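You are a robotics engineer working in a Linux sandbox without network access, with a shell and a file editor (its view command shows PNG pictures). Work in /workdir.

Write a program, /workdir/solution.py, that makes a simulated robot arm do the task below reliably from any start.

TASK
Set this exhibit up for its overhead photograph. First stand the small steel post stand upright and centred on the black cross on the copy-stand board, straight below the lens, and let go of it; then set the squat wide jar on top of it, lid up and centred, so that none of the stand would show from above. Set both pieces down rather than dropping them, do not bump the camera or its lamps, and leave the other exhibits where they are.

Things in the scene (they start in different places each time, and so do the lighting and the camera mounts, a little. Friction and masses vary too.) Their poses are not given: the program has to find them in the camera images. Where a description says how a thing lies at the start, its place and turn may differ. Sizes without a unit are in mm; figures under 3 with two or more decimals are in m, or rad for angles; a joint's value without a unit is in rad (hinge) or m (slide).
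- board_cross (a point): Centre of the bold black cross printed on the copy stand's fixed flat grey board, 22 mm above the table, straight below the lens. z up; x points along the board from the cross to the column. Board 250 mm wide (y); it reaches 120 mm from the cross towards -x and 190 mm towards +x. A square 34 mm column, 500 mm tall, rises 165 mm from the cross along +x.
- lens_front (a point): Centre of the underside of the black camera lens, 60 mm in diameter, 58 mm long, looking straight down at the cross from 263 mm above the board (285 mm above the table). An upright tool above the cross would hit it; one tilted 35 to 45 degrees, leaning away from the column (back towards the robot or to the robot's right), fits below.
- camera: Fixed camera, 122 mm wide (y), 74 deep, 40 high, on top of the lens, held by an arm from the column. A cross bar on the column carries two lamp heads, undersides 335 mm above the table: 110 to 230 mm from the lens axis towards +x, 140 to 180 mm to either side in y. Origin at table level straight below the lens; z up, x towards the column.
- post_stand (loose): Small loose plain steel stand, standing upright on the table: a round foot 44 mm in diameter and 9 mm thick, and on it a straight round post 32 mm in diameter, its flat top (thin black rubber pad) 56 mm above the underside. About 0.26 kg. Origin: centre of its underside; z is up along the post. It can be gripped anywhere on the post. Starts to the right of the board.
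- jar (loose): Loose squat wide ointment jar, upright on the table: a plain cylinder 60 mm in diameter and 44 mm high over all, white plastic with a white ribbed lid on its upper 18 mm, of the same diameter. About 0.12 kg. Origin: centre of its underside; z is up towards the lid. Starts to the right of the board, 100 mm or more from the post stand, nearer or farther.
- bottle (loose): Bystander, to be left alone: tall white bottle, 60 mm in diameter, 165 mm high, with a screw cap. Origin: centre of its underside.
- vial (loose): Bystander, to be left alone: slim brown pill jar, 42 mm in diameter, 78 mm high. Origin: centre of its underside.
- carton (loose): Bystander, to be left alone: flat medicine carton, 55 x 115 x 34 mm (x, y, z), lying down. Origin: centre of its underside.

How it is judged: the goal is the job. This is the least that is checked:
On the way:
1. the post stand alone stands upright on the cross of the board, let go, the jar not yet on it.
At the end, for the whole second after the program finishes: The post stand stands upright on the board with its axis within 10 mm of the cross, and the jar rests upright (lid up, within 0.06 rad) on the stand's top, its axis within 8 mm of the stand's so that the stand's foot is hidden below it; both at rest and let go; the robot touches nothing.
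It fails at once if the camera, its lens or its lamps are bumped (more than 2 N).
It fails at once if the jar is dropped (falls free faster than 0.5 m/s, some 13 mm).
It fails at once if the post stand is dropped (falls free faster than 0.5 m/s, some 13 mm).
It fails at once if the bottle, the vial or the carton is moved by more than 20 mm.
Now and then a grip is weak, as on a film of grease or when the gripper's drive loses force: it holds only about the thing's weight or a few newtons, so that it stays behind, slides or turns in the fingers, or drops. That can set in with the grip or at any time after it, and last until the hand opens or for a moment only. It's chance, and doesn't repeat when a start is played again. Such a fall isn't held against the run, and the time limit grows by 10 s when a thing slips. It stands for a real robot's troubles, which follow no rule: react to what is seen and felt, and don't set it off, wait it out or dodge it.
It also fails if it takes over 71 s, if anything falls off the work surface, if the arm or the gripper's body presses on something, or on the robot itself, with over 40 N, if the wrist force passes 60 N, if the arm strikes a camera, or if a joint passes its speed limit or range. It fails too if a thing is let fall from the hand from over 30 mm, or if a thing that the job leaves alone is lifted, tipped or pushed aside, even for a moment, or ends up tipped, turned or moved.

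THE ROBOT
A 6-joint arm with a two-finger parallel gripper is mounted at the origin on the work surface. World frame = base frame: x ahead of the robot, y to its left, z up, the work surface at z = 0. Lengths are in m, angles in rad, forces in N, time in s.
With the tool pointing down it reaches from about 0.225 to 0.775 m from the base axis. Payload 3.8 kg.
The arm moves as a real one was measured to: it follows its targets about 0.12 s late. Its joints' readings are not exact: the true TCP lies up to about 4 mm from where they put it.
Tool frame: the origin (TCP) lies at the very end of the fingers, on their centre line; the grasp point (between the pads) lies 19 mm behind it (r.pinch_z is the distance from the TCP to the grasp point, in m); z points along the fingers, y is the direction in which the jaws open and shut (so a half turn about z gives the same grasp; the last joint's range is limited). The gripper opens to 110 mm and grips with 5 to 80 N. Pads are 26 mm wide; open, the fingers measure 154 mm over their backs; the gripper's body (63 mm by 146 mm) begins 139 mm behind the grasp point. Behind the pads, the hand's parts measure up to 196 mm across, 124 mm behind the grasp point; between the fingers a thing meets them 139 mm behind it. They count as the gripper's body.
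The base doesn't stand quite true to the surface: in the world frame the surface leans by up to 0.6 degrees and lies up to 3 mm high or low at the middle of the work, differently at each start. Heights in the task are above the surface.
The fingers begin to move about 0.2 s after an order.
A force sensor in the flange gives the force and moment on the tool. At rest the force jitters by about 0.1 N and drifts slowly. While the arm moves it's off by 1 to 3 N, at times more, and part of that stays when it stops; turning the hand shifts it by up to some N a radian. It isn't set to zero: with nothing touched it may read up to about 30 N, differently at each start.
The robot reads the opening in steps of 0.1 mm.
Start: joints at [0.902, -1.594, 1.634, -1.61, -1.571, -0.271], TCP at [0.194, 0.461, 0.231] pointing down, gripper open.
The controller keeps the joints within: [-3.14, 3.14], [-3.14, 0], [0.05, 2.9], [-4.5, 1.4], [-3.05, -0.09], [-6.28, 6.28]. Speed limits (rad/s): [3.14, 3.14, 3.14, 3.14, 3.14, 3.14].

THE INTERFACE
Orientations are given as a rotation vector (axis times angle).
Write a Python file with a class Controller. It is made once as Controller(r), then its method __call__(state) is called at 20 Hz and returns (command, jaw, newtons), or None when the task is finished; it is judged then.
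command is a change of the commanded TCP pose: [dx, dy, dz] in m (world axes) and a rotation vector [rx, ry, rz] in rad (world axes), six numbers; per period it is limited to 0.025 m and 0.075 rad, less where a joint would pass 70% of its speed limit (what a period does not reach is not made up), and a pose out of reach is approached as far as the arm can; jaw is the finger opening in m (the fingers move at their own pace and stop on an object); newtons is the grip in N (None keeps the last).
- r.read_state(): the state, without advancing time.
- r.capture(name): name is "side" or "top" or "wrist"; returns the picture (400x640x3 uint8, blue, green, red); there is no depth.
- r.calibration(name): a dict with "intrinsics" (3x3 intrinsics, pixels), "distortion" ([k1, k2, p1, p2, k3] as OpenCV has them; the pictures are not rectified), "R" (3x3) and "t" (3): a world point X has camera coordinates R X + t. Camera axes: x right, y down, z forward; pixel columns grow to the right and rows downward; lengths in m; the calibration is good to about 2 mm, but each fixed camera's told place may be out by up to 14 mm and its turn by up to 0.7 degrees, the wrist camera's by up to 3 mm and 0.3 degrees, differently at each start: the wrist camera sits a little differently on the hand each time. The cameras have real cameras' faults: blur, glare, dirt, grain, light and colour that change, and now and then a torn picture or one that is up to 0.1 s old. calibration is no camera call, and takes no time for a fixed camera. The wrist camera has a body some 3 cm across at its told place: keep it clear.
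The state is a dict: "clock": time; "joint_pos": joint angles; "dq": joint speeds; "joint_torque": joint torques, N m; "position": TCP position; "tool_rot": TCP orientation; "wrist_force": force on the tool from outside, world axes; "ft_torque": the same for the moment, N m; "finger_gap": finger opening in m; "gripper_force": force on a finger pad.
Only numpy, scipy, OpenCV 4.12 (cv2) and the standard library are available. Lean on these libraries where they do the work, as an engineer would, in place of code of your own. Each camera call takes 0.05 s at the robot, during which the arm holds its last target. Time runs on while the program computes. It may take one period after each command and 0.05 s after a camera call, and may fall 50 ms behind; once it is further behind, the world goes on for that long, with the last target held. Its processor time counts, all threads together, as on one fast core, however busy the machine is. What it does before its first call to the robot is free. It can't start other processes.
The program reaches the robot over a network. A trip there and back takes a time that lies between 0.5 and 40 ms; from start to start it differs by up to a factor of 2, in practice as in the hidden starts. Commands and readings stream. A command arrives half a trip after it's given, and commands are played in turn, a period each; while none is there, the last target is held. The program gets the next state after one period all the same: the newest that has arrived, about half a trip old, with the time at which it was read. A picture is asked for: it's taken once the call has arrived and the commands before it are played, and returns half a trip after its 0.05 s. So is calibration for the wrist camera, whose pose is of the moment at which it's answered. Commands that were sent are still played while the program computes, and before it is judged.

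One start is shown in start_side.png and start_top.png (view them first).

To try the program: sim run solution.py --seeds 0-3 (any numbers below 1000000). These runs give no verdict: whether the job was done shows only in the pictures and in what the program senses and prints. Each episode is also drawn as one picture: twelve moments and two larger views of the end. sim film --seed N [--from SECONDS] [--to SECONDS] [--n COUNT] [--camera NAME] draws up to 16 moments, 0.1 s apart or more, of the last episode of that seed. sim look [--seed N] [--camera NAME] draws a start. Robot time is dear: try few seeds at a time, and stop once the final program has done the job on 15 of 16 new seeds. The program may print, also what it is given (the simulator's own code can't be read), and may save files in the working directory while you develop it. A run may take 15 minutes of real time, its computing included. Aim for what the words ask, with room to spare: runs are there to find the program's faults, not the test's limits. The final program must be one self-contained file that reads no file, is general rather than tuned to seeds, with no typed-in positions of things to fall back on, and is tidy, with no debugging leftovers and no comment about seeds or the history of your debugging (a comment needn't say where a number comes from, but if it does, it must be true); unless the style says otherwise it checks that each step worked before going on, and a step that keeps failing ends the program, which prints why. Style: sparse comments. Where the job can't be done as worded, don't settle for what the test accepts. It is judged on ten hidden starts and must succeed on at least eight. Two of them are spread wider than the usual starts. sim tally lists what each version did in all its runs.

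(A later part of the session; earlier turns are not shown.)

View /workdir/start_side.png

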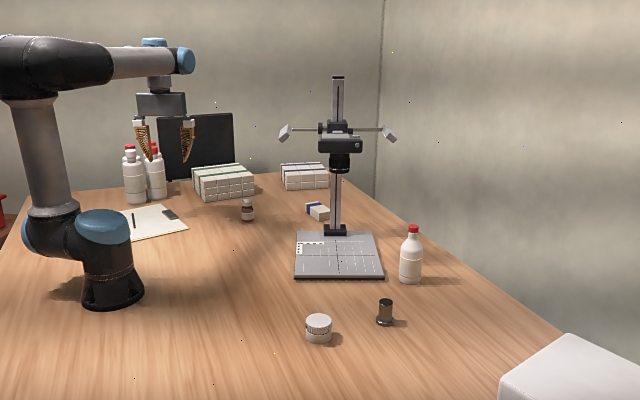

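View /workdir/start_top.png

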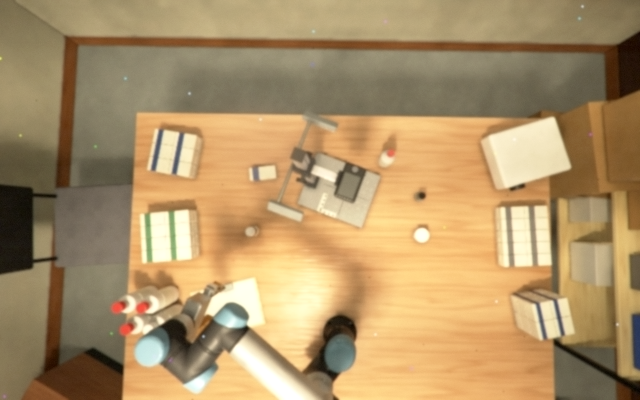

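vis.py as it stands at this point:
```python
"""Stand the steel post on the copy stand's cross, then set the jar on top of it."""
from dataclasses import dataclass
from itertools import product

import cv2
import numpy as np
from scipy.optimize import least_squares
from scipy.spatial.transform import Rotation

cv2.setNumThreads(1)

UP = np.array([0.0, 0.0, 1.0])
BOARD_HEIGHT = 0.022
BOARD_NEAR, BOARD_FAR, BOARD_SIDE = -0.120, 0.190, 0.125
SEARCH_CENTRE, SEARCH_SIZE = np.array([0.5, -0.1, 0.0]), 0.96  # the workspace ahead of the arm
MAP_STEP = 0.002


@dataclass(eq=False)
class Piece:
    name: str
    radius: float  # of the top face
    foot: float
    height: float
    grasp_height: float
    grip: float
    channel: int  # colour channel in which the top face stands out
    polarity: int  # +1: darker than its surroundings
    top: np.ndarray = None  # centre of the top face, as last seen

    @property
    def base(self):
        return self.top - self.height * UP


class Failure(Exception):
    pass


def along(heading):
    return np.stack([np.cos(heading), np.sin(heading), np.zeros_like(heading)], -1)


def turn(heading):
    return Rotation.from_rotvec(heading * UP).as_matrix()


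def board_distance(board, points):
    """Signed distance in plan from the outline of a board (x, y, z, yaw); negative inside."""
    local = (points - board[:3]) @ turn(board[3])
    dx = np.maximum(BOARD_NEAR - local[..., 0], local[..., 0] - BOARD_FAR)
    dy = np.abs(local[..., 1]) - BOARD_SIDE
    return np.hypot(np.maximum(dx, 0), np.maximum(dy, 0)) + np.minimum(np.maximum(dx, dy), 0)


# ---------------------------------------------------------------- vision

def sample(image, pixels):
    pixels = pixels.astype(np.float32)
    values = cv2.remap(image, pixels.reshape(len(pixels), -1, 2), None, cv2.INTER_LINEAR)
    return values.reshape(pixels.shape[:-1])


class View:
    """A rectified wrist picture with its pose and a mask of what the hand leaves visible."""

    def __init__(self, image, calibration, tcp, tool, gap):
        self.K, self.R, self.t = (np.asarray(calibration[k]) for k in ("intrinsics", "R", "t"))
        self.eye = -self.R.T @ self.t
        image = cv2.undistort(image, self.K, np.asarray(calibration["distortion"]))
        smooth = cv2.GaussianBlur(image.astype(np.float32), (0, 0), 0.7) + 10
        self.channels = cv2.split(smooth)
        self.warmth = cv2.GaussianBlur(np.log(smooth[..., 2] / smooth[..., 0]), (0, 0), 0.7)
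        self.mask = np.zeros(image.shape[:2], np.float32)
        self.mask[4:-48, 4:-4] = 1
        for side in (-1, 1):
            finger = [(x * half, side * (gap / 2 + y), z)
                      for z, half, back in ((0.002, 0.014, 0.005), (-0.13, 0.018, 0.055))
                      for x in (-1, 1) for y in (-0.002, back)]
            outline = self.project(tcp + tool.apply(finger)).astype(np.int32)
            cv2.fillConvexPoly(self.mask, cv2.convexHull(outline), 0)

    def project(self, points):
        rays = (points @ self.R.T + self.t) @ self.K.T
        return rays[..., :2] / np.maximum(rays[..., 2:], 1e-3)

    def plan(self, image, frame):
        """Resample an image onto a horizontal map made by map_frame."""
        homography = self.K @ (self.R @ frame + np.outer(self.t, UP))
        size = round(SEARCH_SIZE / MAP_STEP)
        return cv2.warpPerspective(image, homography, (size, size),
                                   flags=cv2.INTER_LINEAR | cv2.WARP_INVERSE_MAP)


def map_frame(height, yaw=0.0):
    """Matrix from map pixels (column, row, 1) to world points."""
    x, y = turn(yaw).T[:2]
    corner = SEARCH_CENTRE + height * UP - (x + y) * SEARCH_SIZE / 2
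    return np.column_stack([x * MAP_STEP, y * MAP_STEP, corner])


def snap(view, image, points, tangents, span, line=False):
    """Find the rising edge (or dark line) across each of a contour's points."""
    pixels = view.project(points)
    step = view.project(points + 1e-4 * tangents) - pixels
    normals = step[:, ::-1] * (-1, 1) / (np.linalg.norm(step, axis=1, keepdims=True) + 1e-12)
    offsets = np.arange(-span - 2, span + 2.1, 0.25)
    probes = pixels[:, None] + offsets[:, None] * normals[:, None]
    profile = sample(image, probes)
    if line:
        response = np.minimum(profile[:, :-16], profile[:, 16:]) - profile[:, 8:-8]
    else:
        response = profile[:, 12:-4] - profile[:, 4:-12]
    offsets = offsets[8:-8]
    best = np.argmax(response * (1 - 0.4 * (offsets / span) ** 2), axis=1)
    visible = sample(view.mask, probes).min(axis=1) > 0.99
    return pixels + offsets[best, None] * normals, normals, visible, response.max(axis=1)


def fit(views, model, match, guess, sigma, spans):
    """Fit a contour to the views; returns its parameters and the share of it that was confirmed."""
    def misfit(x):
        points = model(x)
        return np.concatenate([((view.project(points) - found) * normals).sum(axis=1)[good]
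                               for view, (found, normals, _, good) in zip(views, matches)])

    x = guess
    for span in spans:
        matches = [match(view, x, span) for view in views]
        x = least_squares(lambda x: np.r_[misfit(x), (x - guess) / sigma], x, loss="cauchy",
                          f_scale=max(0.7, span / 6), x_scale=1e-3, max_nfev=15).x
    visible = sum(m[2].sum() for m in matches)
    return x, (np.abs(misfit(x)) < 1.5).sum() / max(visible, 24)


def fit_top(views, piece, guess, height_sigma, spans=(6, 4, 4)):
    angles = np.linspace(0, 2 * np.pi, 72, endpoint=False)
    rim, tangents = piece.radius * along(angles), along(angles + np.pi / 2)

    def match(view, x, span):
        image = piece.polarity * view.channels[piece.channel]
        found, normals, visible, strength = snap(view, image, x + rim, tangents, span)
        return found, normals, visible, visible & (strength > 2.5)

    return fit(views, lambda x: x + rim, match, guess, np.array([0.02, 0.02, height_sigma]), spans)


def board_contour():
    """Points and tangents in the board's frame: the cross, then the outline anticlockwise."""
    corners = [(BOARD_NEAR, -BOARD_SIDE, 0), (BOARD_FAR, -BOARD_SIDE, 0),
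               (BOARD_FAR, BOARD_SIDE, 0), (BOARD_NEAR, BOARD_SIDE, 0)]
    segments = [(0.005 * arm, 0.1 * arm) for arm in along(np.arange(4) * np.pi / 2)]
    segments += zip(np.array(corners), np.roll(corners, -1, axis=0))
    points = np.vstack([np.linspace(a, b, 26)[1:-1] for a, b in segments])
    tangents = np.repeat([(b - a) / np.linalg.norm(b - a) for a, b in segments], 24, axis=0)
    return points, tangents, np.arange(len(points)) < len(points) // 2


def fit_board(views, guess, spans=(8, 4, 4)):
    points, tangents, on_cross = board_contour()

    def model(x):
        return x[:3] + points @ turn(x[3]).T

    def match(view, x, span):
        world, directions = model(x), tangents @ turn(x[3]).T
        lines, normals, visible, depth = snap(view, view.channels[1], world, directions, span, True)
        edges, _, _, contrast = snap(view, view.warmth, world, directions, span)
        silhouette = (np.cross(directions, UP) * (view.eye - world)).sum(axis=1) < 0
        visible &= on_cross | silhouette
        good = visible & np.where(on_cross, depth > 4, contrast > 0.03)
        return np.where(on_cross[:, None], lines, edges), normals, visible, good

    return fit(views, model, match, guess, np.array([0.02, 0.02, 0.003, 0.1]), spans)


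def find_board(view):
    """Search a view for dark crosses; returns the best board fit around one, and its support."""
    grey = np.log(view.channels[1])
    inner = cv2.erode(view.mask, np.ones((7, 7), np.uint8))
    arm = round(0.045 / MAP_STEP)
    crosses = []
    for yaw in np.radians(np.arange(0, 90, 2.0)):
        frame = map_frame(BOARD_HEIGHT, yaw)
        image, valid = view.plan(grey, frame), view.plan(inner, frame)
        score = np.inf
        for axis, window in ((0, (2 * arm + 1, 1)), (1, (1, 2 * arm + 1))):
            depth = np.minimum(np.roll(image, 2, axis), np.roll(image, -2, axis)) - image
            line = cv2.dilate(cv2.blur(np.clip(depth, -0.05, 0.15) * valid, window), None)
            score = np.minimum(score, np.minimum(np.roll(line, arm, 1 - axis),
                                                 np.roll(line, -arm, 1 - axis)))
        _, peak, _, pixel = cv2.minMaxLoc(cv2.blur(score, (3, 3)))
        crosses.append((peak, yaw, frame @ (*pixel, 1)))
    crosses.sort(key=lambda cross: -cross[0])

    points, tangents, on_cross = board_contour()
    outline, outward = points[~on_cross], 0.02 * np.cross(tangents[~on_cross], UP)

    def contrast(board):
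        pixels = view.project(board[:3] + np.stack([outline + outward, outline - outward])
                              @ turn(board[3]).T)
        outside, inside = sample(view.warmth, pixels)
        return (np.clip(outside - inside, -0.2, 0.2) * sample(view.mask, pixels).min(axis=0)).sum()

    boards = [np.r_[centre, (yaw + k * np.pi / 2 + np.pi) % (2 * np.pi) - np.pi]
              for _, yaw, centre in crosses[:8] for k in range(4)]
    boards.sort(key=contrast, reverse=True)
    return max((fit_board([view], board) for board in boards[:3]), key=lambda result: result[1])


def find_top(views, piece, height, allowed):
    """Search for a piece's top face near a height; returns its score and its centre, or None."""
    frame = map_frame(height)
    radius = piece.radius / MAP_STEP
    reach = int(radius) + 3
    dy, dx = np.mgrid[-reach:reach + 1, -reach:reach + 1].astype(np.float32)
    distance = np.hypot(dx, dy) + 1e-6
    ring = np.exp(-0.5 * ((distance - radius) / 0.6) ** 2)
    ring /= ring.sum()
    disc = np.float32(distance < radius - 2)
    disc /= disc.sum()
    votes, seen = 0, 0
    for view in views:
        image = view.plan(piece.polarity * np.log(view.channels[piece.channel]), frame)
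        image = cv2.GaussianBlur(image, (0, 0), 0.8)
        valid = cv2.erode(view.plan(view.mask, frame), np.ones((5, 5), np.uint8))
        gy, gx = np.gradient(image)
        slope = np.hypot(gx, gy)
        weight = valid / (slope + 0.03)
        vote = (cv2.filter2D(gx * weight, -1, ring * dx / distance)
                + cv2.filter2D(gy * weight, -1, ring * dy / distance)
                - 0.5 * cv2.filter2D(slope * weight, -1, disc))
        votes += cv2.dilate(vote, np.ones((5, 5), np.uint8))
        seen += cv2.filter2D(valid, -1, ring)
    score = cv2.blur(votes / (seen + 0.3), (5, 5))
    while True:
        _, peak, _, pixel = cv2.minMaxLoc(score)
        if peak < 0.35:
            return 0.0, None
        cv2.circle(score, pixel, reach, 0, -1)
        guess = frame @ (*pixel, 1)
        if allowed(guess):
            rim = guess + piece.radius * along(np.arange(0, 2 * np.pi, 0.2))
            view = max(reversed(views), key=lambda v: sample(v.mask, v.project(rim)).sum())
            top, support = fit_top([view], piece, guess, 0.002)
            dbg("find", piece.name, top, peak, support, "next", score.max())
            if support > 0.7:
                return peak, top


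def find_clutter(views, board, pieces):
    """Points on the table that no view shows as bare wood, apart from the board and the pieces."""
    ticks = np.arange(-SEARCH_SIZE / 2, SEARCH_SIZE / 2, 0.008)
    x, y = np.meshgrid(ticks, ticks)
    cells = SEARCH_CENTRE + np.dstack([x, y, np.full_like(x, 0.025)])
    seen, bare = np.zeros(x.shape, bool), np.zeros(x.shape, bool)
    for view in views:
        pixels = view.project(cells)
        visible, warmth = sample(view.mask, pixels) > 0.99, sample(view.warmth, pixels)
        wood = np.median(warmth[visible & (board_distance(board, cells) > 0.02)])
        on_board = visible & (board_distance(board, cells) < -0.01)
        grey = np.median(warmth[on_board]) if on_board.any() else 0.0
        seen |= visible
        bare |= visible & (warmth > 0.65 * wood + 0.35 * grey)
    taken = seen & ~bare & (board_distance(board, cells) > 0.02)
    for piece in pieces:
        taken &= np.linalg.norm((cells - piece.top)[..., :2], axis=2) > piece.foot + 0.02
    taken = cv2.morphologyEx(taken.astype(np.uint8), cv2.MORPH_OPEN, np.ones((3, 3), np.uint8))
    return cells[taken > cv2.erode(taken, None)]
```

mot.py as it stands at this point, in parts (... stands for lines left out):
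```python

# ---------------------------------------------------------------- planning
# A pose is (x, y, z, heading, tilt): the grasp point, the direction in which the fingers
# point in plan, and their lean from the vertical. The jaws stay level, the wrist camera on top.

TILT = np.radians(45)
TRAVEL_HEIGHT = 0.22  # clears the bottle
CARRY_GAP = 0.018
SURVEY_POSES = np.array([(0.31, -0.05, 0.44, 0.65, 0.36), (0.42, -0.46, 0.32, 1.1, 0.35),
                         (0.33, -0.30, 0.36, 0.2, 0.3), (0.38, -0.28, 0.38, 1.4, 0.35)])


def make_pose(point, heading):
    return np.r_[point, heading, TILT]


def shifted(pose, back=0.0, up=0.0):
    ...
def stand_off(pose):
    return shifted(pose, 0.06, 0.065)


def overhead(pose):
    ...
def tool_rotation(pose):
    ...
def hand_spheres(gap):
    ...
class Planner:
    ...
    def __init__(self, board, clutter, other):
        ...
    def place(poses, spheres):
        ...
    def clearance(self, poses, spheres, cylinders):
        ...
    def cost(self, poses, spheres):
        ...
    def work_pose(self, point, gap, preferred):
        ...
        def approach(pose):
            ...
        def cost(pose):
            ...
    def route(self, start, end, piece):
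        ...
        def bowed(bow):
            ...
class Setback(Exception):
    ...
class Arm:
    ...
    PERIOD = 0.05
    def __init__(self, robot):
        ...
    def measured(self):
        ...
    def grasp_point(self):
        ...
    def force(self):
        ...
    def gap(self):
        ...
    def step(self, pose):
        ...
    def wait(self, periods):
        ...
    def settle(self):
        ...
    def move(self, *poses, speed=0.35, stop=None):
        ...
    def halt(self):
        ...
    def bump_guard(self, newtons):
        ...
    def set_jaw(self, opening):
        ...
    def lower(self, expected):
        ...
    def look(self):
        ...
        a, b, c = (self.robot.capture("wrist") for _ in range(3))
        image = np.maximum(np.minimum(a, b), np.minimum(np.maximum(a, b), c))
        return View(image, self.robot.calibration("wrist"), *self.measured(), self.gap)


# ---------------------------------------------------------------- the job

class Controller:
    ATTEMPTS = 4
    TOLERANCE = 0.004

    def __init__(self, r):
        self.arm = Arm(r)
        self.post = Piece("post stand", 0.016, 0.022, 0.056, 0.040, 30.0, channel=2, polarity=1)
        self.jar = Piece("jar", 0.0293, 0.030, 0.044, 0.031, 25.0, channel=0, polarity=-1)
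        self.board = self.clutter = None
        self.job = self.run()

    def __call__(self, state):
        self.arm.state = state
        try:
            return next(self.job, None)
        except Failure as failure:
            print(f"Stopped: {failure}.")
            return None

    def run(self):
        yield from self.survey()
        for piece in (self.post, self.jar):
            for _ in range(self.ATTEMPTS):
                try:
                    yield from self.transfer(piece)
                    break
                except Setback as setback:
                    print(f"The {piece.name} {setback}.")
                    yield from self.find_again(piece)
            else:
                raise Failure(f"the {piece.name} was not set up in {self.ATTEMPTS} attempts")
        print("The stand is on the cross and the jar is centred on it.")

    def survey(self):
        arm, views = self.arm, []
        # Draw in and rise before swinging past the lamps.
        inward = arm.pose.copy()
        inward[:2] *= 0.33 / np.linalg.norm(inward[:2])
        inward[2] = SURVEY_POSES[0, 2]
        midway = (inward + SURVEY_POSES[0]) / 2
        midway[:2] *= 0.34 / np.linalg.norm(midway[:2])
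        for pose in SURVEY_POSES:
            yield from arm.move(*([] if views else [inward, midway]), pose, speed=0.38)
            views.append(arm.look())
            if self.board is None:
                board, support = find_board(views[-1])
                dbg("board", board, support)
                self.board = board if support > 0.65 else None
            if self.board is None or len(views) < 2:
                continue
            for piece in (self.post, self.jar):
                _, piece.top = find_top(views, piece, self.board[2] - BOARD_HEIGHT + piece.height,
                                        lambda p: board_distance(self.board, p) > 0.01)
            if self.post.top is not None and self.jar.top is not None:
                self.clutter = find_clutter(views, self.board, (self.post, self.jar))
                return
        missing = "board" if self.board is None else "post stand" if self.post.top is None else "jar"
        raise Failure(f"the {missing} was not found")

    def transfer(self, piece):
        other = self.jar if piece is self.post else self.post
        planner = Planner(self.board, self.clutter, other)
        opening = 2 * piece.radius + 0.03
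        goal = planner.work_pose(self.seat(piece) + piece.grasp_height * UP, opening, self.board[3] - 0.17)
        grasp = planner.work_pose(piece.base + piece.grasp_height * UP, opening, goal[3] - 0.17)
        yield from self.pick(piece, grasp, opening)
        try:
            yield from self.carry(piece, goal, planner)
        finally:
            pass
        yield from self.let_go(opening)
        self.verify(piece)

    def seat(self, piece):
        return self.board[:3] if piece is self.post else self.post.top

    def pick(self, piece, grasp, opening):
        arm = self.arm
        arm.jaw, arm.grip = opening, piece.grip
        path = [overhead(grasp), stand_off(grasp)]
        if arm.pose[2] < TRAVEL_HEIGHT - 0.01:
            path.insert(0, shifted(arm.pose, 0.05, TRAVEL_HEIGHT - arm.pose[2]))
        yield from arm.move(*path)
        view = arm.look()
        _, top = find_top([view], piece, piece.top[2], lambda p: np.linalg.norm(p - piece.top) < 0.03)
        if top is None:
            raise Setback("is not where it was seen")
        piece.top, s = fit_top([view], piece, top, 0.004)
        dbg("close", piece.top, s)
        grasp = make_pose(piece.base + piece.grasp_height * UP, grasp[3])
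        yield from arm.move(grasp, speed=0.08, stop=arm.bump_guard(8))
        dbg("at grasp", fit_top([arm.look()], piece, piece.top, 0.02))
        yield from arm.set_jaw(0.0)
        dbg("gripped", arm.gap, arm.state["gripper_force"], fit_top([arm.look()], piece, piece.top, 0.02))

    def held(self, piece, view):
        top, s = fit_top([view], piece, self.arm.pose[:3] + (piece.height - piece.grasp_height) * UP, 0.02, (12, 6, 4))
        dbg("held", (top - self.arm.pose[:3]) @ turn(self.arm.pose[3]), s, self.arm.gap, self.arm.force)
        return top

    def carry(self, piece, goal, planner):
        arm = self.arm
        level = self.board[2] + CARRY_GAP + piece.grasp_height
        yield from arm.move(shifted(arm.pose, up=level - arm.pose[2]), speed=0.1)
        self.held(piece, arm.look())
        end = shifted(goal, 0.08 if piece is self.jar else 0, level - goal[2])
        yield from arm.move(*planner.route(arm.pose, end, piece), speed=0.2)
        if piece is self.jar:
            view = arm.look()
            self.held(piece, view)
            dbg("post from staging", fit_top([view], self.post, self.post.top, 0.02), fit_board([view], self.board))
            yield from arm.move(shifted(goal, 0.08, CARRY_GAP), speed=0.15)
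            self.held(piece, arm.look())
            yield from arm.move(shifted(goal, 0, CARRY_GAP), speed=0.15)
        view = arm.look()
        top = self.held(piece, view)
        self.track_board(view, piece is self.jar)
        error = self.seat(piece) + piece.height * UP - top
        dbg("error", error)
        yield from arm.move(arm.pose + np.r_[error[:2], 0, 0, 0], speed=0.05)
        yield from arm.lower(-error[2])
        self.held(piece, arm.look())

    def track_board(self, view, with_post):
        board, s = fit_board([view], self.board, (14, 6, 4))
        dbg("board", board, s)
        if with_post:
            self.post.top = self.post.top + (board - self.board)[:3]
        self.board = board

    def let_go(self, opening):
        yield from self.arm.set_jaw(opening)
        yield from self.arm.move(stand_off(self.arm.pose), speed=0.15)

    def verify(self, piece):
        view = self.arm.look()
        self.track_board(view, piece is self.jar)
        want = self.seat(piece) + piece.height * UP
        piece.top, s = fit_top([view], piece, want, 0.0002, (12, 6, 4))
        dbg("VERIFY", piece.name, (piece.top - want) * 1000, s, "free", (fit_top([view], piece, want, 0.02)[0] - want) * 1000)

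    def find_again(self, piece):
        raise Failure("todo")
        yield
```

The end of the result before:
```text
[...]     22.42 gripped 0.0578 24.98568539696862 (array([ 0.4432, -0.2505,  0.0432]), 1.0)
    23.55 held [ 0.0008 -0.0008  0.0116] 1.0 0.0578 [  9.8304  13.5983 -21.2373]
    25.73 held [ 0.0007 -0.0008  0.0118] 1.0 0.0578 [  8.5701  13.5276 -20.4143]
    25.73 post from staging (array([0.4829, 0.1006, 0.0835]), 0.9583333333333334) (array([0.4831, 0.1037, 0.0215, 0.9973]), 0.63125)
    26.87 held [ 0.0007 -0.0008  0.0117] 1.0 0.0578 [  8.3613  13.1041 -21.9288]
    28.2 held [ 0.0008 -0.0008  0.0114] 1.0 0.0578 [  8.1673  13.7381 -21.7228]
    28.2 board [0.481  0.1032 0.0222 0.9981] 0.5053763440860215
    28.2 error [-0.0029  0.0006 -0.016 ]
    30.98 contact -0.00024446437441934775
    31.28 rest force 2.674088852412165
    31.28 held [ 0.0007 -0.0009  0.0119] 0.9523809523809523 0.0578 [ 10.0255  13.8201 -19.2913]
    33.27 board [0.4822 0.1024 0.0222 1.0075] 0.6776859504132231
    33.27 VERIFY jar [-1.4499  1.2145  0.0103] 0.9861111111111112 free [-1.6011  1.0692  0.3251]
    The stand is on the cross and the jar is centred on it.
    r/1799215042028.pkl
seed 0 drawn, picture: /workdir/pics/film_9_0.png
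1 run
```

```bash
cd /workdir; cat > show.py <<'E'
import pickle,sys,cv2,numpy as np
V=[v[0] for v in pickle.load(open(sys.argv[1],'rb'))['views']]
print(len(V))
if len(sys.argv)>2: V=[V[int(i)] for i in sys.argv[2:]]
while len(V)%3: V.append(V[0]*0)
cv2.imwrite('m.png',np.vstack([np.hstack(V[i:i+3]) for i in range(0,len(V),3)]))
E
python3 show.py r/1799215042028.pkl 1 2 4 6 8 9 13 15 17
```

View /workdir/m.png

View /workdir/pics/film_9_0.png

```text
18
```

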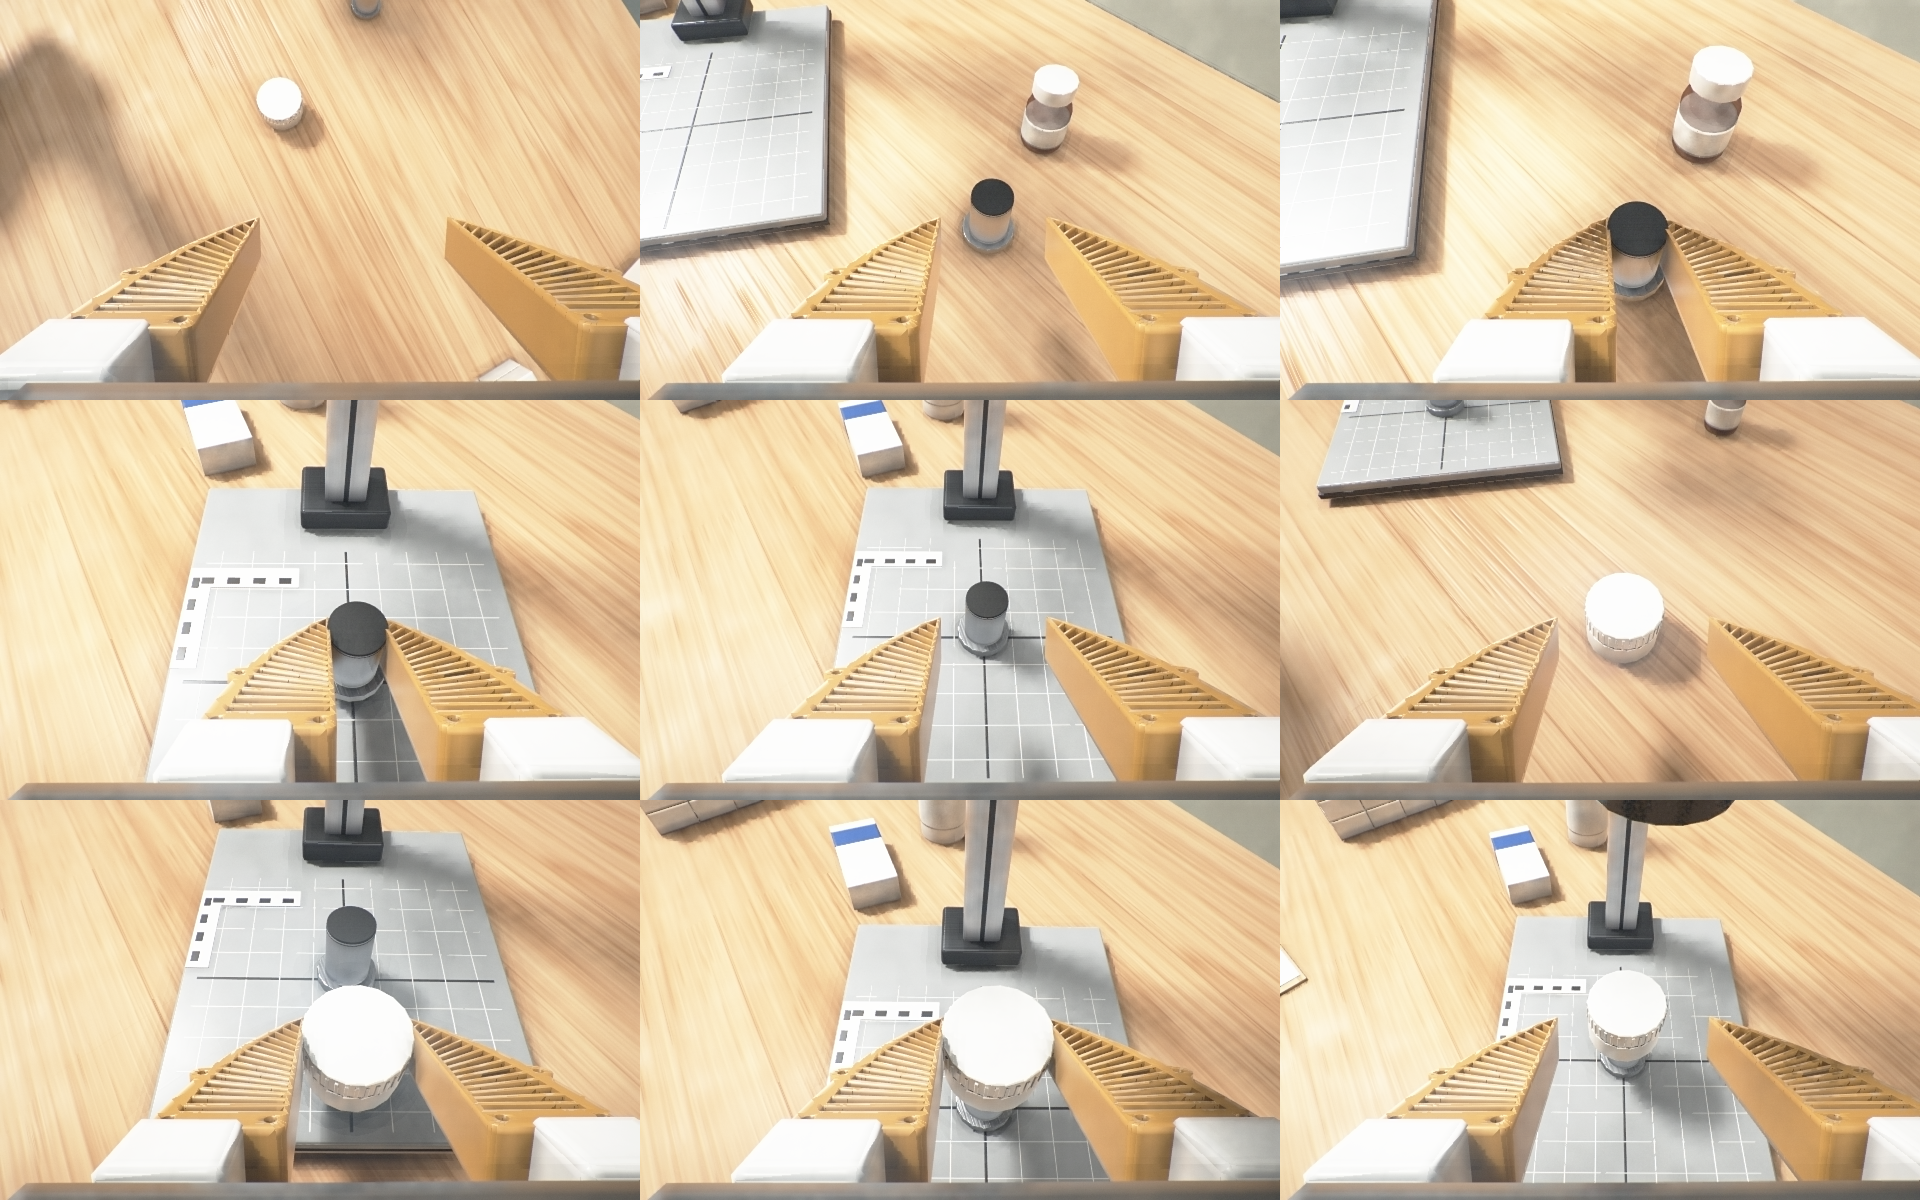

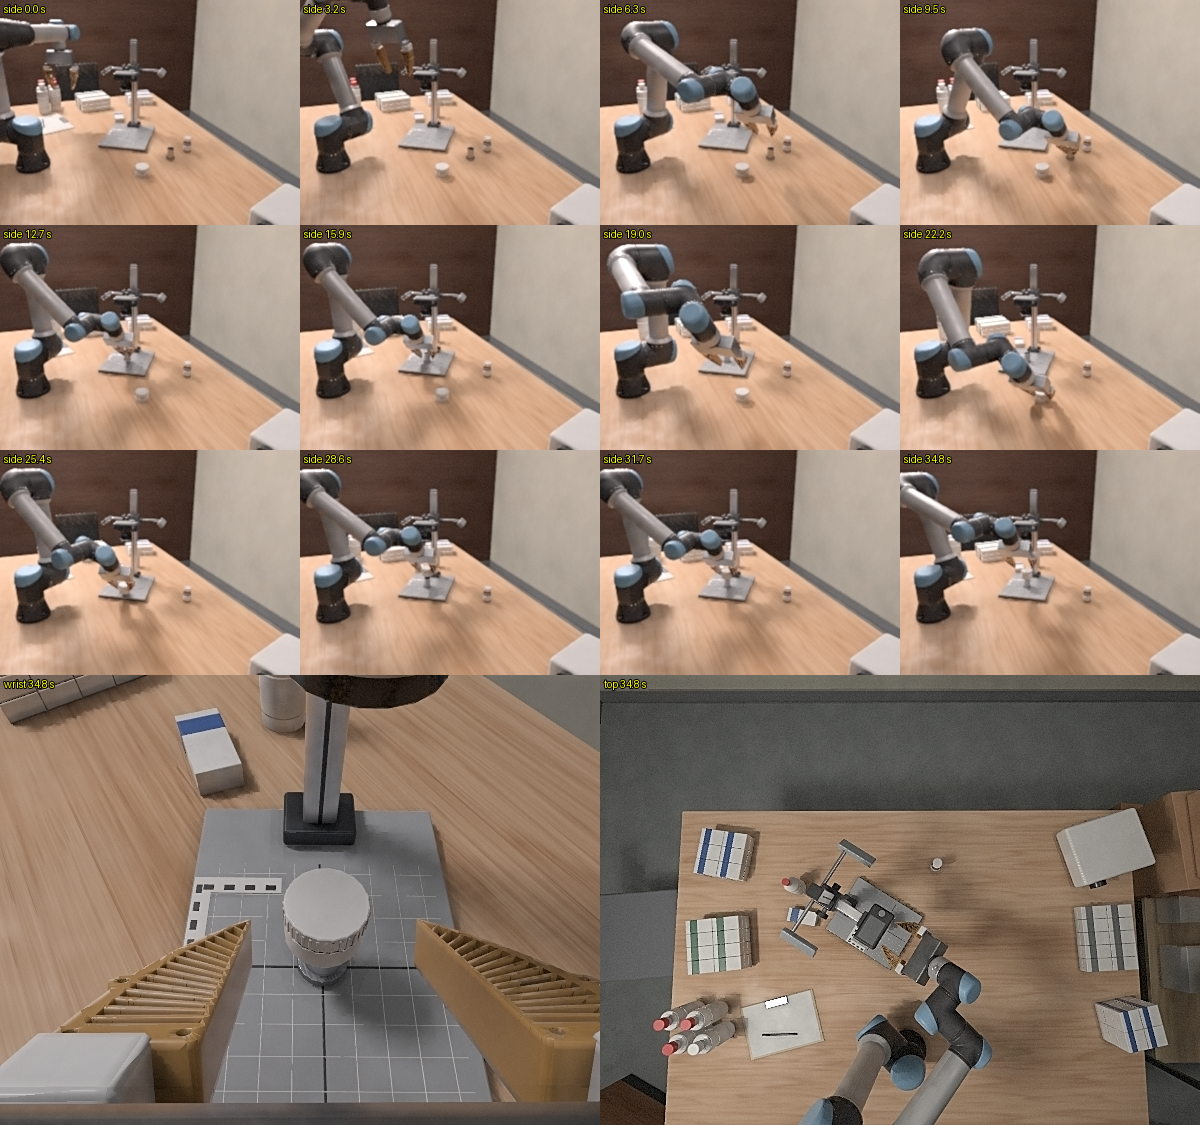

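```bash
cd /workdir; python3 - <<'E'
s=open('vis.py').read()
s=s.replace('''            outline = self.project(tcp + tool.apply(finger)).astype(np.int32)
            cv2.fillConvexPoly(self.mask, cv2.convexHull(outline), 0)
''','''            self.hide(tcp + tool.apply(finger))

    def hide(self, points):
        cv2.fillConvexPoly(self.mask, cv2.convexHull(self.project(points).astype(np.int32)), 0)
''')
a=s.index("def fit(views"); b=s.index("def board_contour")
s=s[:a]+'''def fit(view, model, match, guess, sigma, spans):
    """Fit a contour to a view; returns its parameters and the share of it that was confirmed."""
    def misfit(x):
        return ((view.project(model(x)) - found) * normals).sum(axis=1)[good]

    x = guess
    for span in spans:
        found, normals, visible, good = match(x, span)
        x = least_squares(lambda x: np.r_[misfit(x), (x - guess) / sigma], x, loss="cauchy",
                          f_scale=max(0.7, span / 6), x_scale=1e-3, max_nfev=15).x
    return x, (np.abs(misfit(x)) < 1.5).sum() / max(visible.sum(), 36)


def fit_top(view, piece, guess, height_sigma, spans=(6, 4, 3)):
    angles = np.linspace(0, 2 * np.pi, 72, endpoint=False)
    rim, tangents = piece.radius * along(angles), along(angles + np.pi / 2)
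    image = piece.polarity * view.channels[piece.channel]

    def match(x, span):
        found, normals, visible, strength = snap(view, image, x + rim, tangents, span)
        return found, normals, visible, visible & (strength > 2.5)

    return fit(view, lambda x: x + rim, match, guess, np.array([0.02, 0.02, height_sigma]), spans)


'''+s[b:]
# robust loss on the picture residuals only; priors stay quadratic
s=s.replace('''    x = guess
    for span in spans:
        found, normals, visible, good = match(x, span)
        x = least_squares(lambda x: np.r_[misfit(x), (x - guess) / sigma], x, loss="cauchy",
                          f_scale=max(0.7, span / 6), x_scale=1e-3, max_nfev=15).x
''','''    def residuals(x):
        cap = max(1.0, span / 4)
        return np.r_[cap * np.arctan(misfit(x) / cap), (x - guess) / sigma]

    x = guess
    for span in spans:
        found, normals, visible, good = match(x, span)
        x = least_squares(residuals, x, x_scale=1e-3, max_nfev=20).x
''')
a=s.index("def fit_board"); b=s.index("def find_board")
s=s[:a]+'''def fit_board(view, guess):
    points, tangents, on_cross = board_contour()

    def model(x):
        return x[:3] + Rotation.from_euler("ZYX", x[3:]).apply(points)

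    def match(x, span):
        world, directions = model(x), tangents @ turn(x[3]).T
        lines, normals, visible, depth = snap(view, view.channels[1], world, directions, span, True)
        edges, _, _, contrast = snap(view, view.warmth, world, directions, span)
        silhouette = (np.cross(directions, UP) * (view.eye - world)).sum(axis=1) < 0
        visible &= on_cross | silhouette
        good = visible & np.where(on_cross, depth > 4, contrast > 0.03)
        return np.where(on_cross[:, None], lines, edges), normals, visible, good

    sigma = np.array([0.02, 0.02, 0.003, 0.1, 0.005, 0.005])
    x, support = fit(view, model, match, np.r_[guess, 0, 0], sigma, (14, 7, 4))
    return x[:4], support


'''+s[b:]
s=s.replace("fit_board([view]","fit_board(view").replace("fit_top([view]","fit_top(view")
s=s.replace('''    disc /= disc.sum()
''','''    disc /= disc.sum()
    halo = np.float32(abs(distance - radius - 2) < 1)
    halo /= halo.sum()
''').replace('''                - 0.5 * cv2.filter2D(slope * weight, -1, disc))
        votes += cv2.dilate(vote, np.ones((5, 5), np.uint8))
        seen += cv2.filter2D(valid, -1, ring)
''','''                - 0.5 * cv2.filter2D(slope * weight, -1, disc)
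                + 0.2 * share * np.clip(cv2.filter2D(image, -1, halo - disc), 0, 1))
        votes += cv2.dilate(vote, np.ones((5, 5), np.uint8))
        seen += share
''').replace('''        vote = (cv2''','''        share = cv2.filter2D(valid, -1, ring)
        # A round edge, an even inside, and contrast with the surroundings.
        vote = (cv2''').replace("peak < 0.35","peak < 0.42")
open('vis.py','w').write(s)

s=open('mot.py').read()
s=s.replace("return shifted(pose, 0.06, 0.065)","return shifted(pose, 0.065, np.clip(0.14 - pose[2], 0.015, 0.065))")
s=s.replace("CARRY_GAP = 0.018\n","CARRY_GAP = 0.018\nSTAGING = 0.085  # this far short of the cross, a held piece does not hide it\n")
s=s[:s.index("class Controller")]+'''class Controller:
    ATTEMPTS = 4

    def __init__(self, r):
        self.arm = Arm(r)
        self.post = Piece("post stand", radius=0.0163, foot=0.022, height=0.056,
                          grasp_height=0.040, grip=35.0, channel=2, polarity=1)
        self.jar = Piece("jar", radius=0.0293, foot=0.030, height=0.044,
                         grasp_height=0.030, grip=30.0, channel=0, polarity=-1)
        self.board = self.clutter = None
        self.hold = None  # top of the held piece, relative to the grasp point and the heading
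        self.job = self.run()

    def __call__(self, state):
        self.arm.state = state
        try:
            return next(self.job, None)
        except Failure as failure:
            print(f"Stopped: {failure}.")
            return None

    def run(self):
        yield from self.survey()
        while not self.jar.placed:
            piece = self.jar if self.post.placed else self.post
            if piece.attempts == self.ATTEMPTS:
                raise Failure(f"the {piece.name} was not set up in {self.ATTEMPTS} attempts")
            piece.attempts += 1
            try:
                yield from self.transfer(piece)
                piece.placed = True
            except Setback as setback:
                dbg("SETBACK")
                print(f"Moving the {piece.name}: {setback}.")
                yield from self.find_again(piece)
        print("The stand is on the cross and the jar is centred on it.")

    def survey(self):
        arm, views = self.arm, []
        # Draw in and rise before swinging past the lamps.
        inward = arm.pose.copy()
        inward[:2] *= 0.33 / np.linalg.norm(inward[:2])
        inward[2] = SURVEY_POSES[0, 2]
        midway = (inward + SURVEY_POSES[0]) / 2
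        midway[:2] *= 0.34 / np.linalg.norm(midway[:2])
        for pose in SURVEY_POSES:
            yield from arm.move(*([] if views else [inward, midway]), pose)
            views.append(arm.look())
            if self.board is None:
                board, support = find_board(views[-1])
                dbg("board", board, support)
                self.board = board if support > 0.65 else None
            if self.board is None or len(views) < 2:
                continue
            for piece in (self.post, self.jar):
                _, piece.top = find_top(views, piece, self.board[2] - BOARD_HEIGHT + piece.height,
                                        self.beside_board)
            if self.post.top is not None and self.jar.top is not None:
                self.clutter = find_clutter(views, self.board, (self.post, self.jar))
                return
        missing = "board" if self.board is None else "post stand" if self.post.top is None else "jar"
        raise Failure(f"the {missing} was not found")

    def beside_board(self, point):
        return board_distance(self.board, point) > 0.01 and point[1] < self.board[1]

    def seat(self, piece):
        return self.board[:3] if piece is self.post else self.post.top

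    def offset(self, piece, point):
        return np.linalg.norm((point - self.seat(piece))[:2])

    def level_below(self, piece, point):
        if self.offset(piece, point) < self.post.radius:
            return self.seat(piece)[2]
        return self.board[2] - BOARD_HEIGHT * (board_distance(self.board, point) > 0)

    def transfer(self, piece):
        planner = Planner(self.board, self.clutter, self.jar if piece is self.post else self.post)
        opening, rise = 2 * piece.radius + 0.03, piece.grasp_height * UP
        goal = planner.work_pose(self.seat(piece) + rise, opening, self.board[3] - 0.17)
        grasp = planner.work_pose(piece.base + rise, opening, goal[3] - 0.17)
        grasp = yield from self.approach(piece, grasp, opening)
        try:
            yield from self.pick(piece, grasp)
            if self.offset(piece, piece.top) > self.post.radius:
                yield from self.carry(piece, goal, planner)
            yield from self.place(piece)
        except Setback:
            if self.holding(piece):
                yield from self.set_down(piece)
            yield from self.let_go(opening)
            raise
        yield from self.let_go(opening)
        self.verify(piece)

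    def travel(self, *poses):
        here = self.arm.pose
        climb = [shifted(here, 0.06, TRAVEL_HEIGHT - here[2])] if here[2] < TRAVEL_HEIGHT - 0.01 else []
        yield from self.arm.move(*climb, *poses)

    def approach(self, piece, grasp, opening):
        """Take a close look at a piece; returns the corrected grasp."""
        self.arm.jaw, self.arm.grip = opening, piece.grip
        yield from self.travel(overhead(grasp), stand_off(grasp))
        view = self.arm.look()
        _, top = find_top([view], piece, piece.top[2], lambda p: np.linalg.norm(p - piece.top) < 0.03)
        if top is None:
            raise Setback("it is not where it was seen")
        piece.top, _ = fit_top(view, piece, top, 0.004)
        return make_pose(piece.base + piece.grasp_height * UP, grasp[3])

    def pick(self, piece, grasp):
        arm = self.arm
        if not (yield from arm.move(grasp, speed=0.08, stop=arm.bump_guard(8))):
            if np.linalg.norm((arm.pose - grasp)[:3]) > 0.01:
                raise Setback("the fingers met something on the way in")
            yield from arm.move(shifted(grasp, up=arm.pose[2] - grasp[2] + 0.004))
        yield from arm.set_jaw(0.0)
        if not self.holding(piece):
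            raise Setback("the fingers did not close on it")
        self.hold = (piece.height - piece.grasp_height) * UP
        if self.measure_hold(piece, arm.look()) > 0.01:
            raise Setback("it sits badly in the fingers")

    def holding(self, piece):
        return abs(self.arm.gap - 2 * piece.radius) < 0.008

    def measure_hold(self, piece, view):
        """Update where the held piece is; returns how far that is from where it was gripped."""
        point, axes = self.arm.pose[:3], turn(self.arm.pose[3])
        expected = point + axes @ self.hold
        fits = (fit_top(view, piece, expected - sag * UP, 0.01, (10, 5, 3)) for sag in (0, 0.01, 0.02))
        top = next((top for top, support in fits if support > 0.65), None)
        dbg("held", None if top is None else (top - point) @ axes, self.arm.gap, round(self.arm.state["gripper_force"], 1))
        if top is None:
            piece.top = expected
            return np.inf
        piece.top, self.hold = top, (top - point) @ axes
        return np.linalg.norm(top - expected)

    def bear(self, piece, poses, speed):
        """Move with a piece in the hand and check that it has not slipped; returns the view."""
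        arm = self.arm
        bumped = arm.bump_guard(12)
        arrived = yield from arm.move(*poses, speed=speed,
                                      stop=lambda: bumped() or not self.holding(piece))
        if not self.holding(piece):
            raise Setback("it slipped out of the fingers")
        if not arrived:
            raise Setback("it touched something on the way")
        view = arm.look()
        if self.measure_hold(piece, view) > 0.005:
            raise Setback("it slid in the fingers")
        return view

    def carry(self, piece, goal, planner):
        """Bring a piece over the board's edge to just short of its seat, and measure the seat."""
        arm = self.arm
        level = self.board[2] + CARRY_GAP + piece.grasp_height
        yield from self.bear(piece, [shifted(arm.pose, up=level - arm.pose[2])], 0.1)
        route = planner.route(arm.pose, shifted(goal, STAGING, level - goal[2]), piece)
        edge = np.argmax(board_distance(self.board, route[:, :3]) < piece.foot + 0.025)
        if edge > 8:
            yield from self.bear(piece, route[:edge], 0.2)
            route = route[edge:]
        view = yield from self.bear(piece, route, 0.2)
        self.track_board(view)
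        if piece is self.jar:
            if not self.locate_seated(self.post, view):
                raise Setback("the stand is not to be seen on the cross")
            if self.offset(self.post, self.post.top) > 0.008:
                self.post.placed = False
                raise Setback("the stand has been pushed off the cross")

    def place(self, piece):
        arm = self.arm

        def hover():
            point = self.seat(piece) + (CARRY_GAP + piece.height) * UP - turn(arm.pose[3]) @ self.hold
            return make_pose(point, arm.pose[3])

        climb = hover()[2] - arm.pose[2]
        if climb > 0.008:
            yield from self.bear(piece, [shifted(arm.pose, up=climb)], 0.15)
        yield from self.bear(piece, [hover()], 0.15)
        yield from self.set_down(piece)

    def set_down(self, piece):
        arm = self.arm
        for _ in range(3):
            base = arm.pose[:3] + turn(arm.pose[3]) @ self.hold - piece.height * UP
            if (yield from arm.lower(max(base[2] - self.level_below(piece, base), 0))):
                return
            # In a weak grip the piece gives way instead of pushing back.
            if not self.holding(piece) or self.measure_hold(piece, arm.look()) > 0.003:
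                return
        raise Failure(f"nothing was felt under the {piece.name}")

    def let_go(self, opening):
        arm = self.arm
        # Easing the grip off first lets the piece settle between the pads.
        for jaw in arm.gap + np.linspace(0.001, 0.008, 6):
            arm.jaw = min(jaw, opening)
            yield from arm.wait(1)
        yield from arm.set_jaw(opening)
        if arm.gap < opening - 0.01:
            raise Failure("the fingers do not open")
        yield from arm.move(stand_off(arm.pose), speed=0.15)

    def track_board(self, view):
        board, support = fit_board(view, self.board)
        dbg("board", board, support)
        if support > 0.45:
            if self.post.placed:
                self.post.top = self.post.top + (board - self.board)[:3]
            self.board = board

    def locate_seated(self, piece, view):
        expected = self.seat(piece) + piece.height * UP
        top, support = fit_top(view, piece, expected, 0.0001, (12, 6, 3))
        if support < 0.7:
            _, top = find_top([view], piece, expected[2], lambda p: np.linalg.norm(p - expected) < 0.03)
        if top is not None:
            dbg("SEATED", piece.name, (top - expected) * 1000, support, "free", (fit_top(view, piece, top, 0.02)[0] - expected) * 1000)
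            piece.top = top
        return top is not None

    def verify(self, piece):
        view = self.arm.look()
        self.track_board(view)
        if not self.locate_seated(piece, view):
            raise Setback("it does not stand where it was set down")
        if self.offset(piece, piece.top) > (0.0045 if piece.attempts == 1 else 0.006):
            raise Setback("it is off centre")

    def find_again(self, piece):
        arm, views = self.arm, []
        levels = {self.board[2] - BOARD_HEIGHT, self.board[2], self.seat(piece)[2]}
        for poses in (None, (), *SURVEY_POSES[[1, 0, 2, 3], None]):
            if poses is not None:
                yield from self.travel(*poses)
            views.append(arm.look())
            found = [find_top(views[-1:], piece, level + piece.height,
                              lambda p: self.level_below(piece, p) == level) for level in levels]
            _, top = max(found, key=lambda result: result[0])
            if top is not None:
                piece.top = top
                return
        raise Failure(f"the {piece.name} is nowhere to be seen standing upright")
'''
open('mot.py','w').write(s)
s=open('vis.py').read()
s=s.replace("as last seen\n","as last seen\n    attempts: int = 0\n    placed: bool = False\n")
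open('vis.py','w').write(s)
E
cat vis.py mot.py > src.py; cat src.py hooks.py > dev.py; sim run dev.py --seeds 1-3
```

```text
seed 1: ran (38.77 s, 0.77 s of it while the program computed)
  peaks (forces smoothed over 0.04 s; joint_speed as a share of its limit): {'wrist_N': 8.2, 'joint_speed': 0.57}
  printed:
    2.54 board [0.6005 0.1788 0.0194 1.3687] 1.0
    4.94 find post stand [ 0.5349 -0.277   0.0532] 0.6876037120819092 1.0 next 0.45847267
    4.94 find jar [ 0.4474 -0.3188  0.0411] 0.6235441565513611 1.0 next 0.33706087
    4.94 work_pose [0.6005 0.1788 0.0594 1.1942 0.7854] 0.001359877559829914 0.04675095747556172 0.15998022496843514
    4.94 work_pose [ 0.5349 -0.277   0.0372  0.8451  0.7854] 0.05371975511965977 0.025349726442298014 0.18935757172685244
    6.99 find post stand [ 0.5347 -0.2756  0.0538] 0.7266002893447876 1.0 next 0.39954424
    9.45 held [-0.0015  0.0021  0.0184] 0.029376 35.0
    10.59 held [-0.0014  0.0022  0.0178] 0.029376 35.0
    12.83 held [-0.0017  0.0023  0.0183] 0.029376 35.0
    14.03 held [-0.0014  0.0022  0.0179] 0.029376 35.0
    14.03 board [0.5999 0.1795 0.0187 1.3753] 0.8466257668711656
    15.37 held [-0.0014  0.0022  0.0177] 0.029376 35.0
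    17.36 contact 0.001989960252732093
    17.66 rest force 2.7154351315384435
    19.71 board [0.5991 0.1787 0.0187 1.3777] 0.7416666666666667
    19.71 SEATED post stand [1.9654 1.8202 0.0023] 0.9861111111111112 free [1.8148 1.4678 0.5751]
    19.71 work_pose [0.6011 0.1805 0.1047 1.2032 0.7854] 1.1991431164519395 0.013022167611078904 0.16413361484339695
    19.71 work_pose [ 0.4474 -0.3188  0.0271  1.0286  0.7854] 0.001359877559829914 0.4719426131338965 0.2741346036713927
    22.7 find jar [ 0.4484 -0.3179  0.0412] 0.6409074664115906 1.0 next 0.3628768
    25.22 held [-0.0006  0.0019  0.0147] 0.057664 30.0
    26.36 held [-0.0006  0.0019  0.0146] 0.057664 29.9
    28.85 held [-0.0008  0.0019  0.0148] 0.057664 29.9
    30.09 held [-0.0009  0.0019  0.015 ] 0.057664 29.9
    30.09 board [0.5996 0.1796 0.0186 1.3735] 0.6708074534161491
    30.09 SEATED post stand [2.458  1.4301 0.0094] 0.9583333333333334 free [ 1.7151 -0.0643  1.7295]
    31.23 held [-0.0008  0.0019  0.0148] 0.057664 29.9
    32.58 held [-0.0009  0.002   0.0147] 0.057664 29.9
    34.92 contact -0.0006678010574528766
    35.22 rest force 2.898627811417912
    37.17 board [0.5988 0.179  0.0184 1.3779] 0.68
    37.17 SEATED jar [1.3105 0.8145 0.0022] 0.9722222222222222 free [1.2609 0.8034 0.0729]
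    The stand is on the cross and the jar is centred on it.
    r/1799215581500.pkl
seed 2: ran (36.94 s, 0.74 s of it while the program computed)
  peaks (forces smoothed over 0.04 s; joint_speed as a share of its limit): {'wrist_N': 7.78, 'joint_speed': 0.57}
  printed:
    2.54 board [0.5859 0.102  0.0167 1.0233] 1.0
    4.92 find post stand [ 0.6521 -0.1897  0.0503] 0.635486900806427 1.0 next 0.4397038
    4.92 find jar [ 0.4418 -0.2798  0.0381] 0.6830187439918518 1.0 next 0.3626035
    4.92 work_pose [0.5859 0.102  0.0567 0.8488 0.7854] 0.0013598775598298806 0.046750957475561676 0.16020077489272072
    4.92 work_pose [ 0.6521 -0.1897  0.0343  0.6743  0.7854] 0.0013598775598298806 0.09212407002629795 0.0722833546197884
    7.13 find post stand [ 0.6559 -0.1862  0.0519] 0.7451329827308655 1.0 next 0.33320603
    9.61 held [ 0.0004 -0.0007  0.0158] 0.029376 34.9
    10.72 held [ 0.0001 -0.0006  0.0158] 0.029376 34.9
    11.89 held [ 0.0005 -0.0006  0.0152] 0.029376 34.9
    13.5 held [ 0.0001 -0.0005  0.0159] 0.029376 34.9
    13.5 board [0.5856 0.1049 0.0171 1.0286] 0.8343558282208589
    14.82 held [ 0.0001 -0.0005  0.0159] 0.029376 34.9
    16.63 contact 0.0030052412272198754
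    16.93 rest force 3.2237759500909178
    18.98 board [0.5847 0.1051 0.0167 1.0296] 0.7583333333333333
    18.98 SEATED post stand [2.8837 1.0511 0.012 ] 0.9861111111111112 free [ 0.7444 -0.8491  4.249 ]
    18.98 work_pose [0.5876 0.1061 0.1027 0.8551 0.7854] 1.2210642283493653 0.012802956492104646 0.14999732828661322
    18.98 work_pose [ 0.4418 -0.2798  0.0241  0.6806  0.7854] 0.0013598775598298806 0.35093516603743835 0.12660656280133753
    21.6 find jar [ 0.4409 -0.2791  0.0367] 0.7097895741462708 1.0 next 0.36280414
    24.07 held [-0.0008 -0.0007  0.0146] 0.057664 30.0
    25.24 held [-0.0006 -0.0007  0.0141] 0.057664 30.0
    27.16 held [-0.0006 -0.0007  0.014 ] 0.057664 30.0
    28.43 held [-0.0007 -0.0008  0.0141] 0.057664 30.0
    28.43 board [0.5854 0.1051 0.0171 1.0268] 0.6583850931677019
    28.43 SEATED post stand [3.3662 1.0492 0.0215] 0.9583333333333334 free [ 0.3768 -1.679   4.1279]
    29.53 held [-0.0009 -0.0007  0.0145] 0.057664 30.0
    30.85 held [-0.0006 -0.0007  0.0138] 0.057664 30.0
    33.12 contact -0.0003302672411979509
    33.42 rest force 2.1894161367190215
    35.37 board [0.5843 0.105  0.017  1.0309] 0.6984126984126984
    35.37 SEATED jar [ 2.3609  0.4325 -0.0073] 1.0 free [ 2.5912  0.69   -0.4399]
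    The stand is on the cross and the jar is centred on it.
    r/1799215581500.pkl
seed 3: ran (67.11 s, 3.81 s of it while the program computed)
  peaks (forces smoothed over 0.04 s; joint_speed as a share of its limit): {'wrist_N': 10.25, 'joint_speed': 0.57}
  printed:
    2.54 board [0.476  0.1006 0.0185 1.2264] 0.9024390243902439
    4.93 find post stand [ 0.5885 -0.245   0.0527] 0.7312108278274536 0.9861111111111112 next 0.44413915
    4.93 find jar [ 0.4715 -0.2317  0.0391] 0.6706480383872986 1.0 next 0.40456083
    4.93 work_pose [0.476  0.1006 0.0585 1.0519 0.7854] 0.001359877559829914 0.04675095747556172 0.29689537770557206
    4.93 work_pose [ 0.5885 -0.245   0.0367  0.8774  0.7854] 0.0013598775598298806 0.035544181750277556 0.20523750626097775
    6.95 find post stand [ 0.5866 -0.2444  0.0544] 0.704802393913269 1.0 next 0.31420538
    9.39 held [0.     0.0001 0.0167] 0.029376 35.0
    10.53 held [-0.0001  0.0004  0.0165] 0.029376 35.0
    12.15 held [0.0001 0.0002 0.0163] 0.029376 35.0
    13.58 held [-0.0002  0.0003  0.0168] 0.029376 35.0
    13.58 board [0.4779 0.101  0.0163 1.2283] 0.85625
    14.96 held [-0.0003  0.0003  0.0169] 0.029376 35.0
    16.58 contact 0.004759168404217863
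    16.88 rest force 2.7953516049879816
    18.93 board [0.4768 0.1007 0.0165 1.2286] 0.768595041322314
    18.93 SEATED post stand [2.908  2.3961 0.0108] 0.9583333333333334 free [1.2951 0.1065 4.1726]
    18.93 work_pose [0.4797 0.1031 0.1025 1.0541 0.7854] 1.2713000922771744 0.012300597852826556 0.29501757138267937
    18.93 work_pose [ 0.4715 -0.2317  0.0251  0.8795  0.7854] 0.0013598775598298806 0.26870142504023864 0.2986405977261273
    21.37 find jar [ 0.4714 -0.2313  0.0373] 0.6902300119400024 1.0 next 0.32404837
    23.86 held [-0.001  -0.0002  0.0152] 0.057664 30.0
    25.04 held [-0.0011 -0.0001  0.0152] 0.057664 30.0
    26.57 held [-0.0009 -0.0002  0.0148] 0.057664 30.0
    27.9 held [-0.0008 -0.0002  0.0144] 0.057664 30.0
    27.9 board [0.4781 0.101  0.0163 1.2283] 0.6770186335403726
    27.9 SEATED post stand [3.0737 2.7307 0.0201] 0.9444444444444444 free [ 0.6504 -0.5484  4.1455]
    29.02 held [-0.0009 -0.0002  0.0147] 0.057664 30.0
    30.4 held None 0.057664 30.0
    32.68 contact -0.0004167521925926062
    32.98 rest force 2.272813216353322
    34.93 SETBACK
    Moving the jar: it slid in the fingers.
    36.24 find jar [ 0.4882 -0.0886  0.0383] 0.44009634852409363 0.2222222222222222 next 0.40894505
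    40.81 find jar [0.4817 0.1046 0.1149] 0.45719727873802185 0.9861111111111112 next 0.39795598
    40.81 work_pose [0.4812 0.1037 0.1023 1.0537 0.7854] 1.2946111592542722 0.01206748718305558 0.2939242964550598
    40.81 work_pose [0.4817 0.1046 0.1009 0.8792 0.7854] 1.2437320658066728 0.012576278117531571 0.30372328260983705
    42.83 SETBACK
    Moving the jar: it is not where it was seen.
    48.98 find jar [0.4818 0.1046 0.1149] 0.4570944607257843 0.9861111111111112 next 0.3973267
    48.98 work_pose [0.4812 0.1037 0.1023 1.0537 0.7854] 1.2946111592542722 0.01206748718305558 0.2939242964550598
    48.98 work_pose [0.4818 0.1046 0.1009 0.8792 0.7854] 1.2423473908775164 0.012590124866823135 0.30378072253009325
    51.01 SETBACK
    Moving the jar: it is not where it was seen.
    57.15 find jar [0.4818 0.1045 0.115 ] 0.45998111367225647 0.9861111111111112 next 0.39913067
    57.15 work_pose [0.4812 0.1037 0.1023 1.0537 0.7854] 1.2946111592542722 0.01206748718305558 0.2939242964550598
    57.15 work_pose [0.4818 0.1045 0.101  0.8792 0.7854] 1.249896436278232 0.01251463441281598 0.30385705471963553
    59.18 SETBACK
    Moving the jar: it is not where it was seen.
    65.33 find jar [0.4818 0.1045 0.1149] 0.45876872539520264 0.9861111111111112 next 0.3976431
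    Stopped: the jar was not set up in 4 attempts.
    r/1799215581500.pkl
seed 1 drawn, picture: /workdir/pics/film_12_1.png
seed 2 drawn, picture: /workdir/pics/film_12_2.png
seed 3 drawn, picture: /workdir/pics/film_12_3.png
3 run
```

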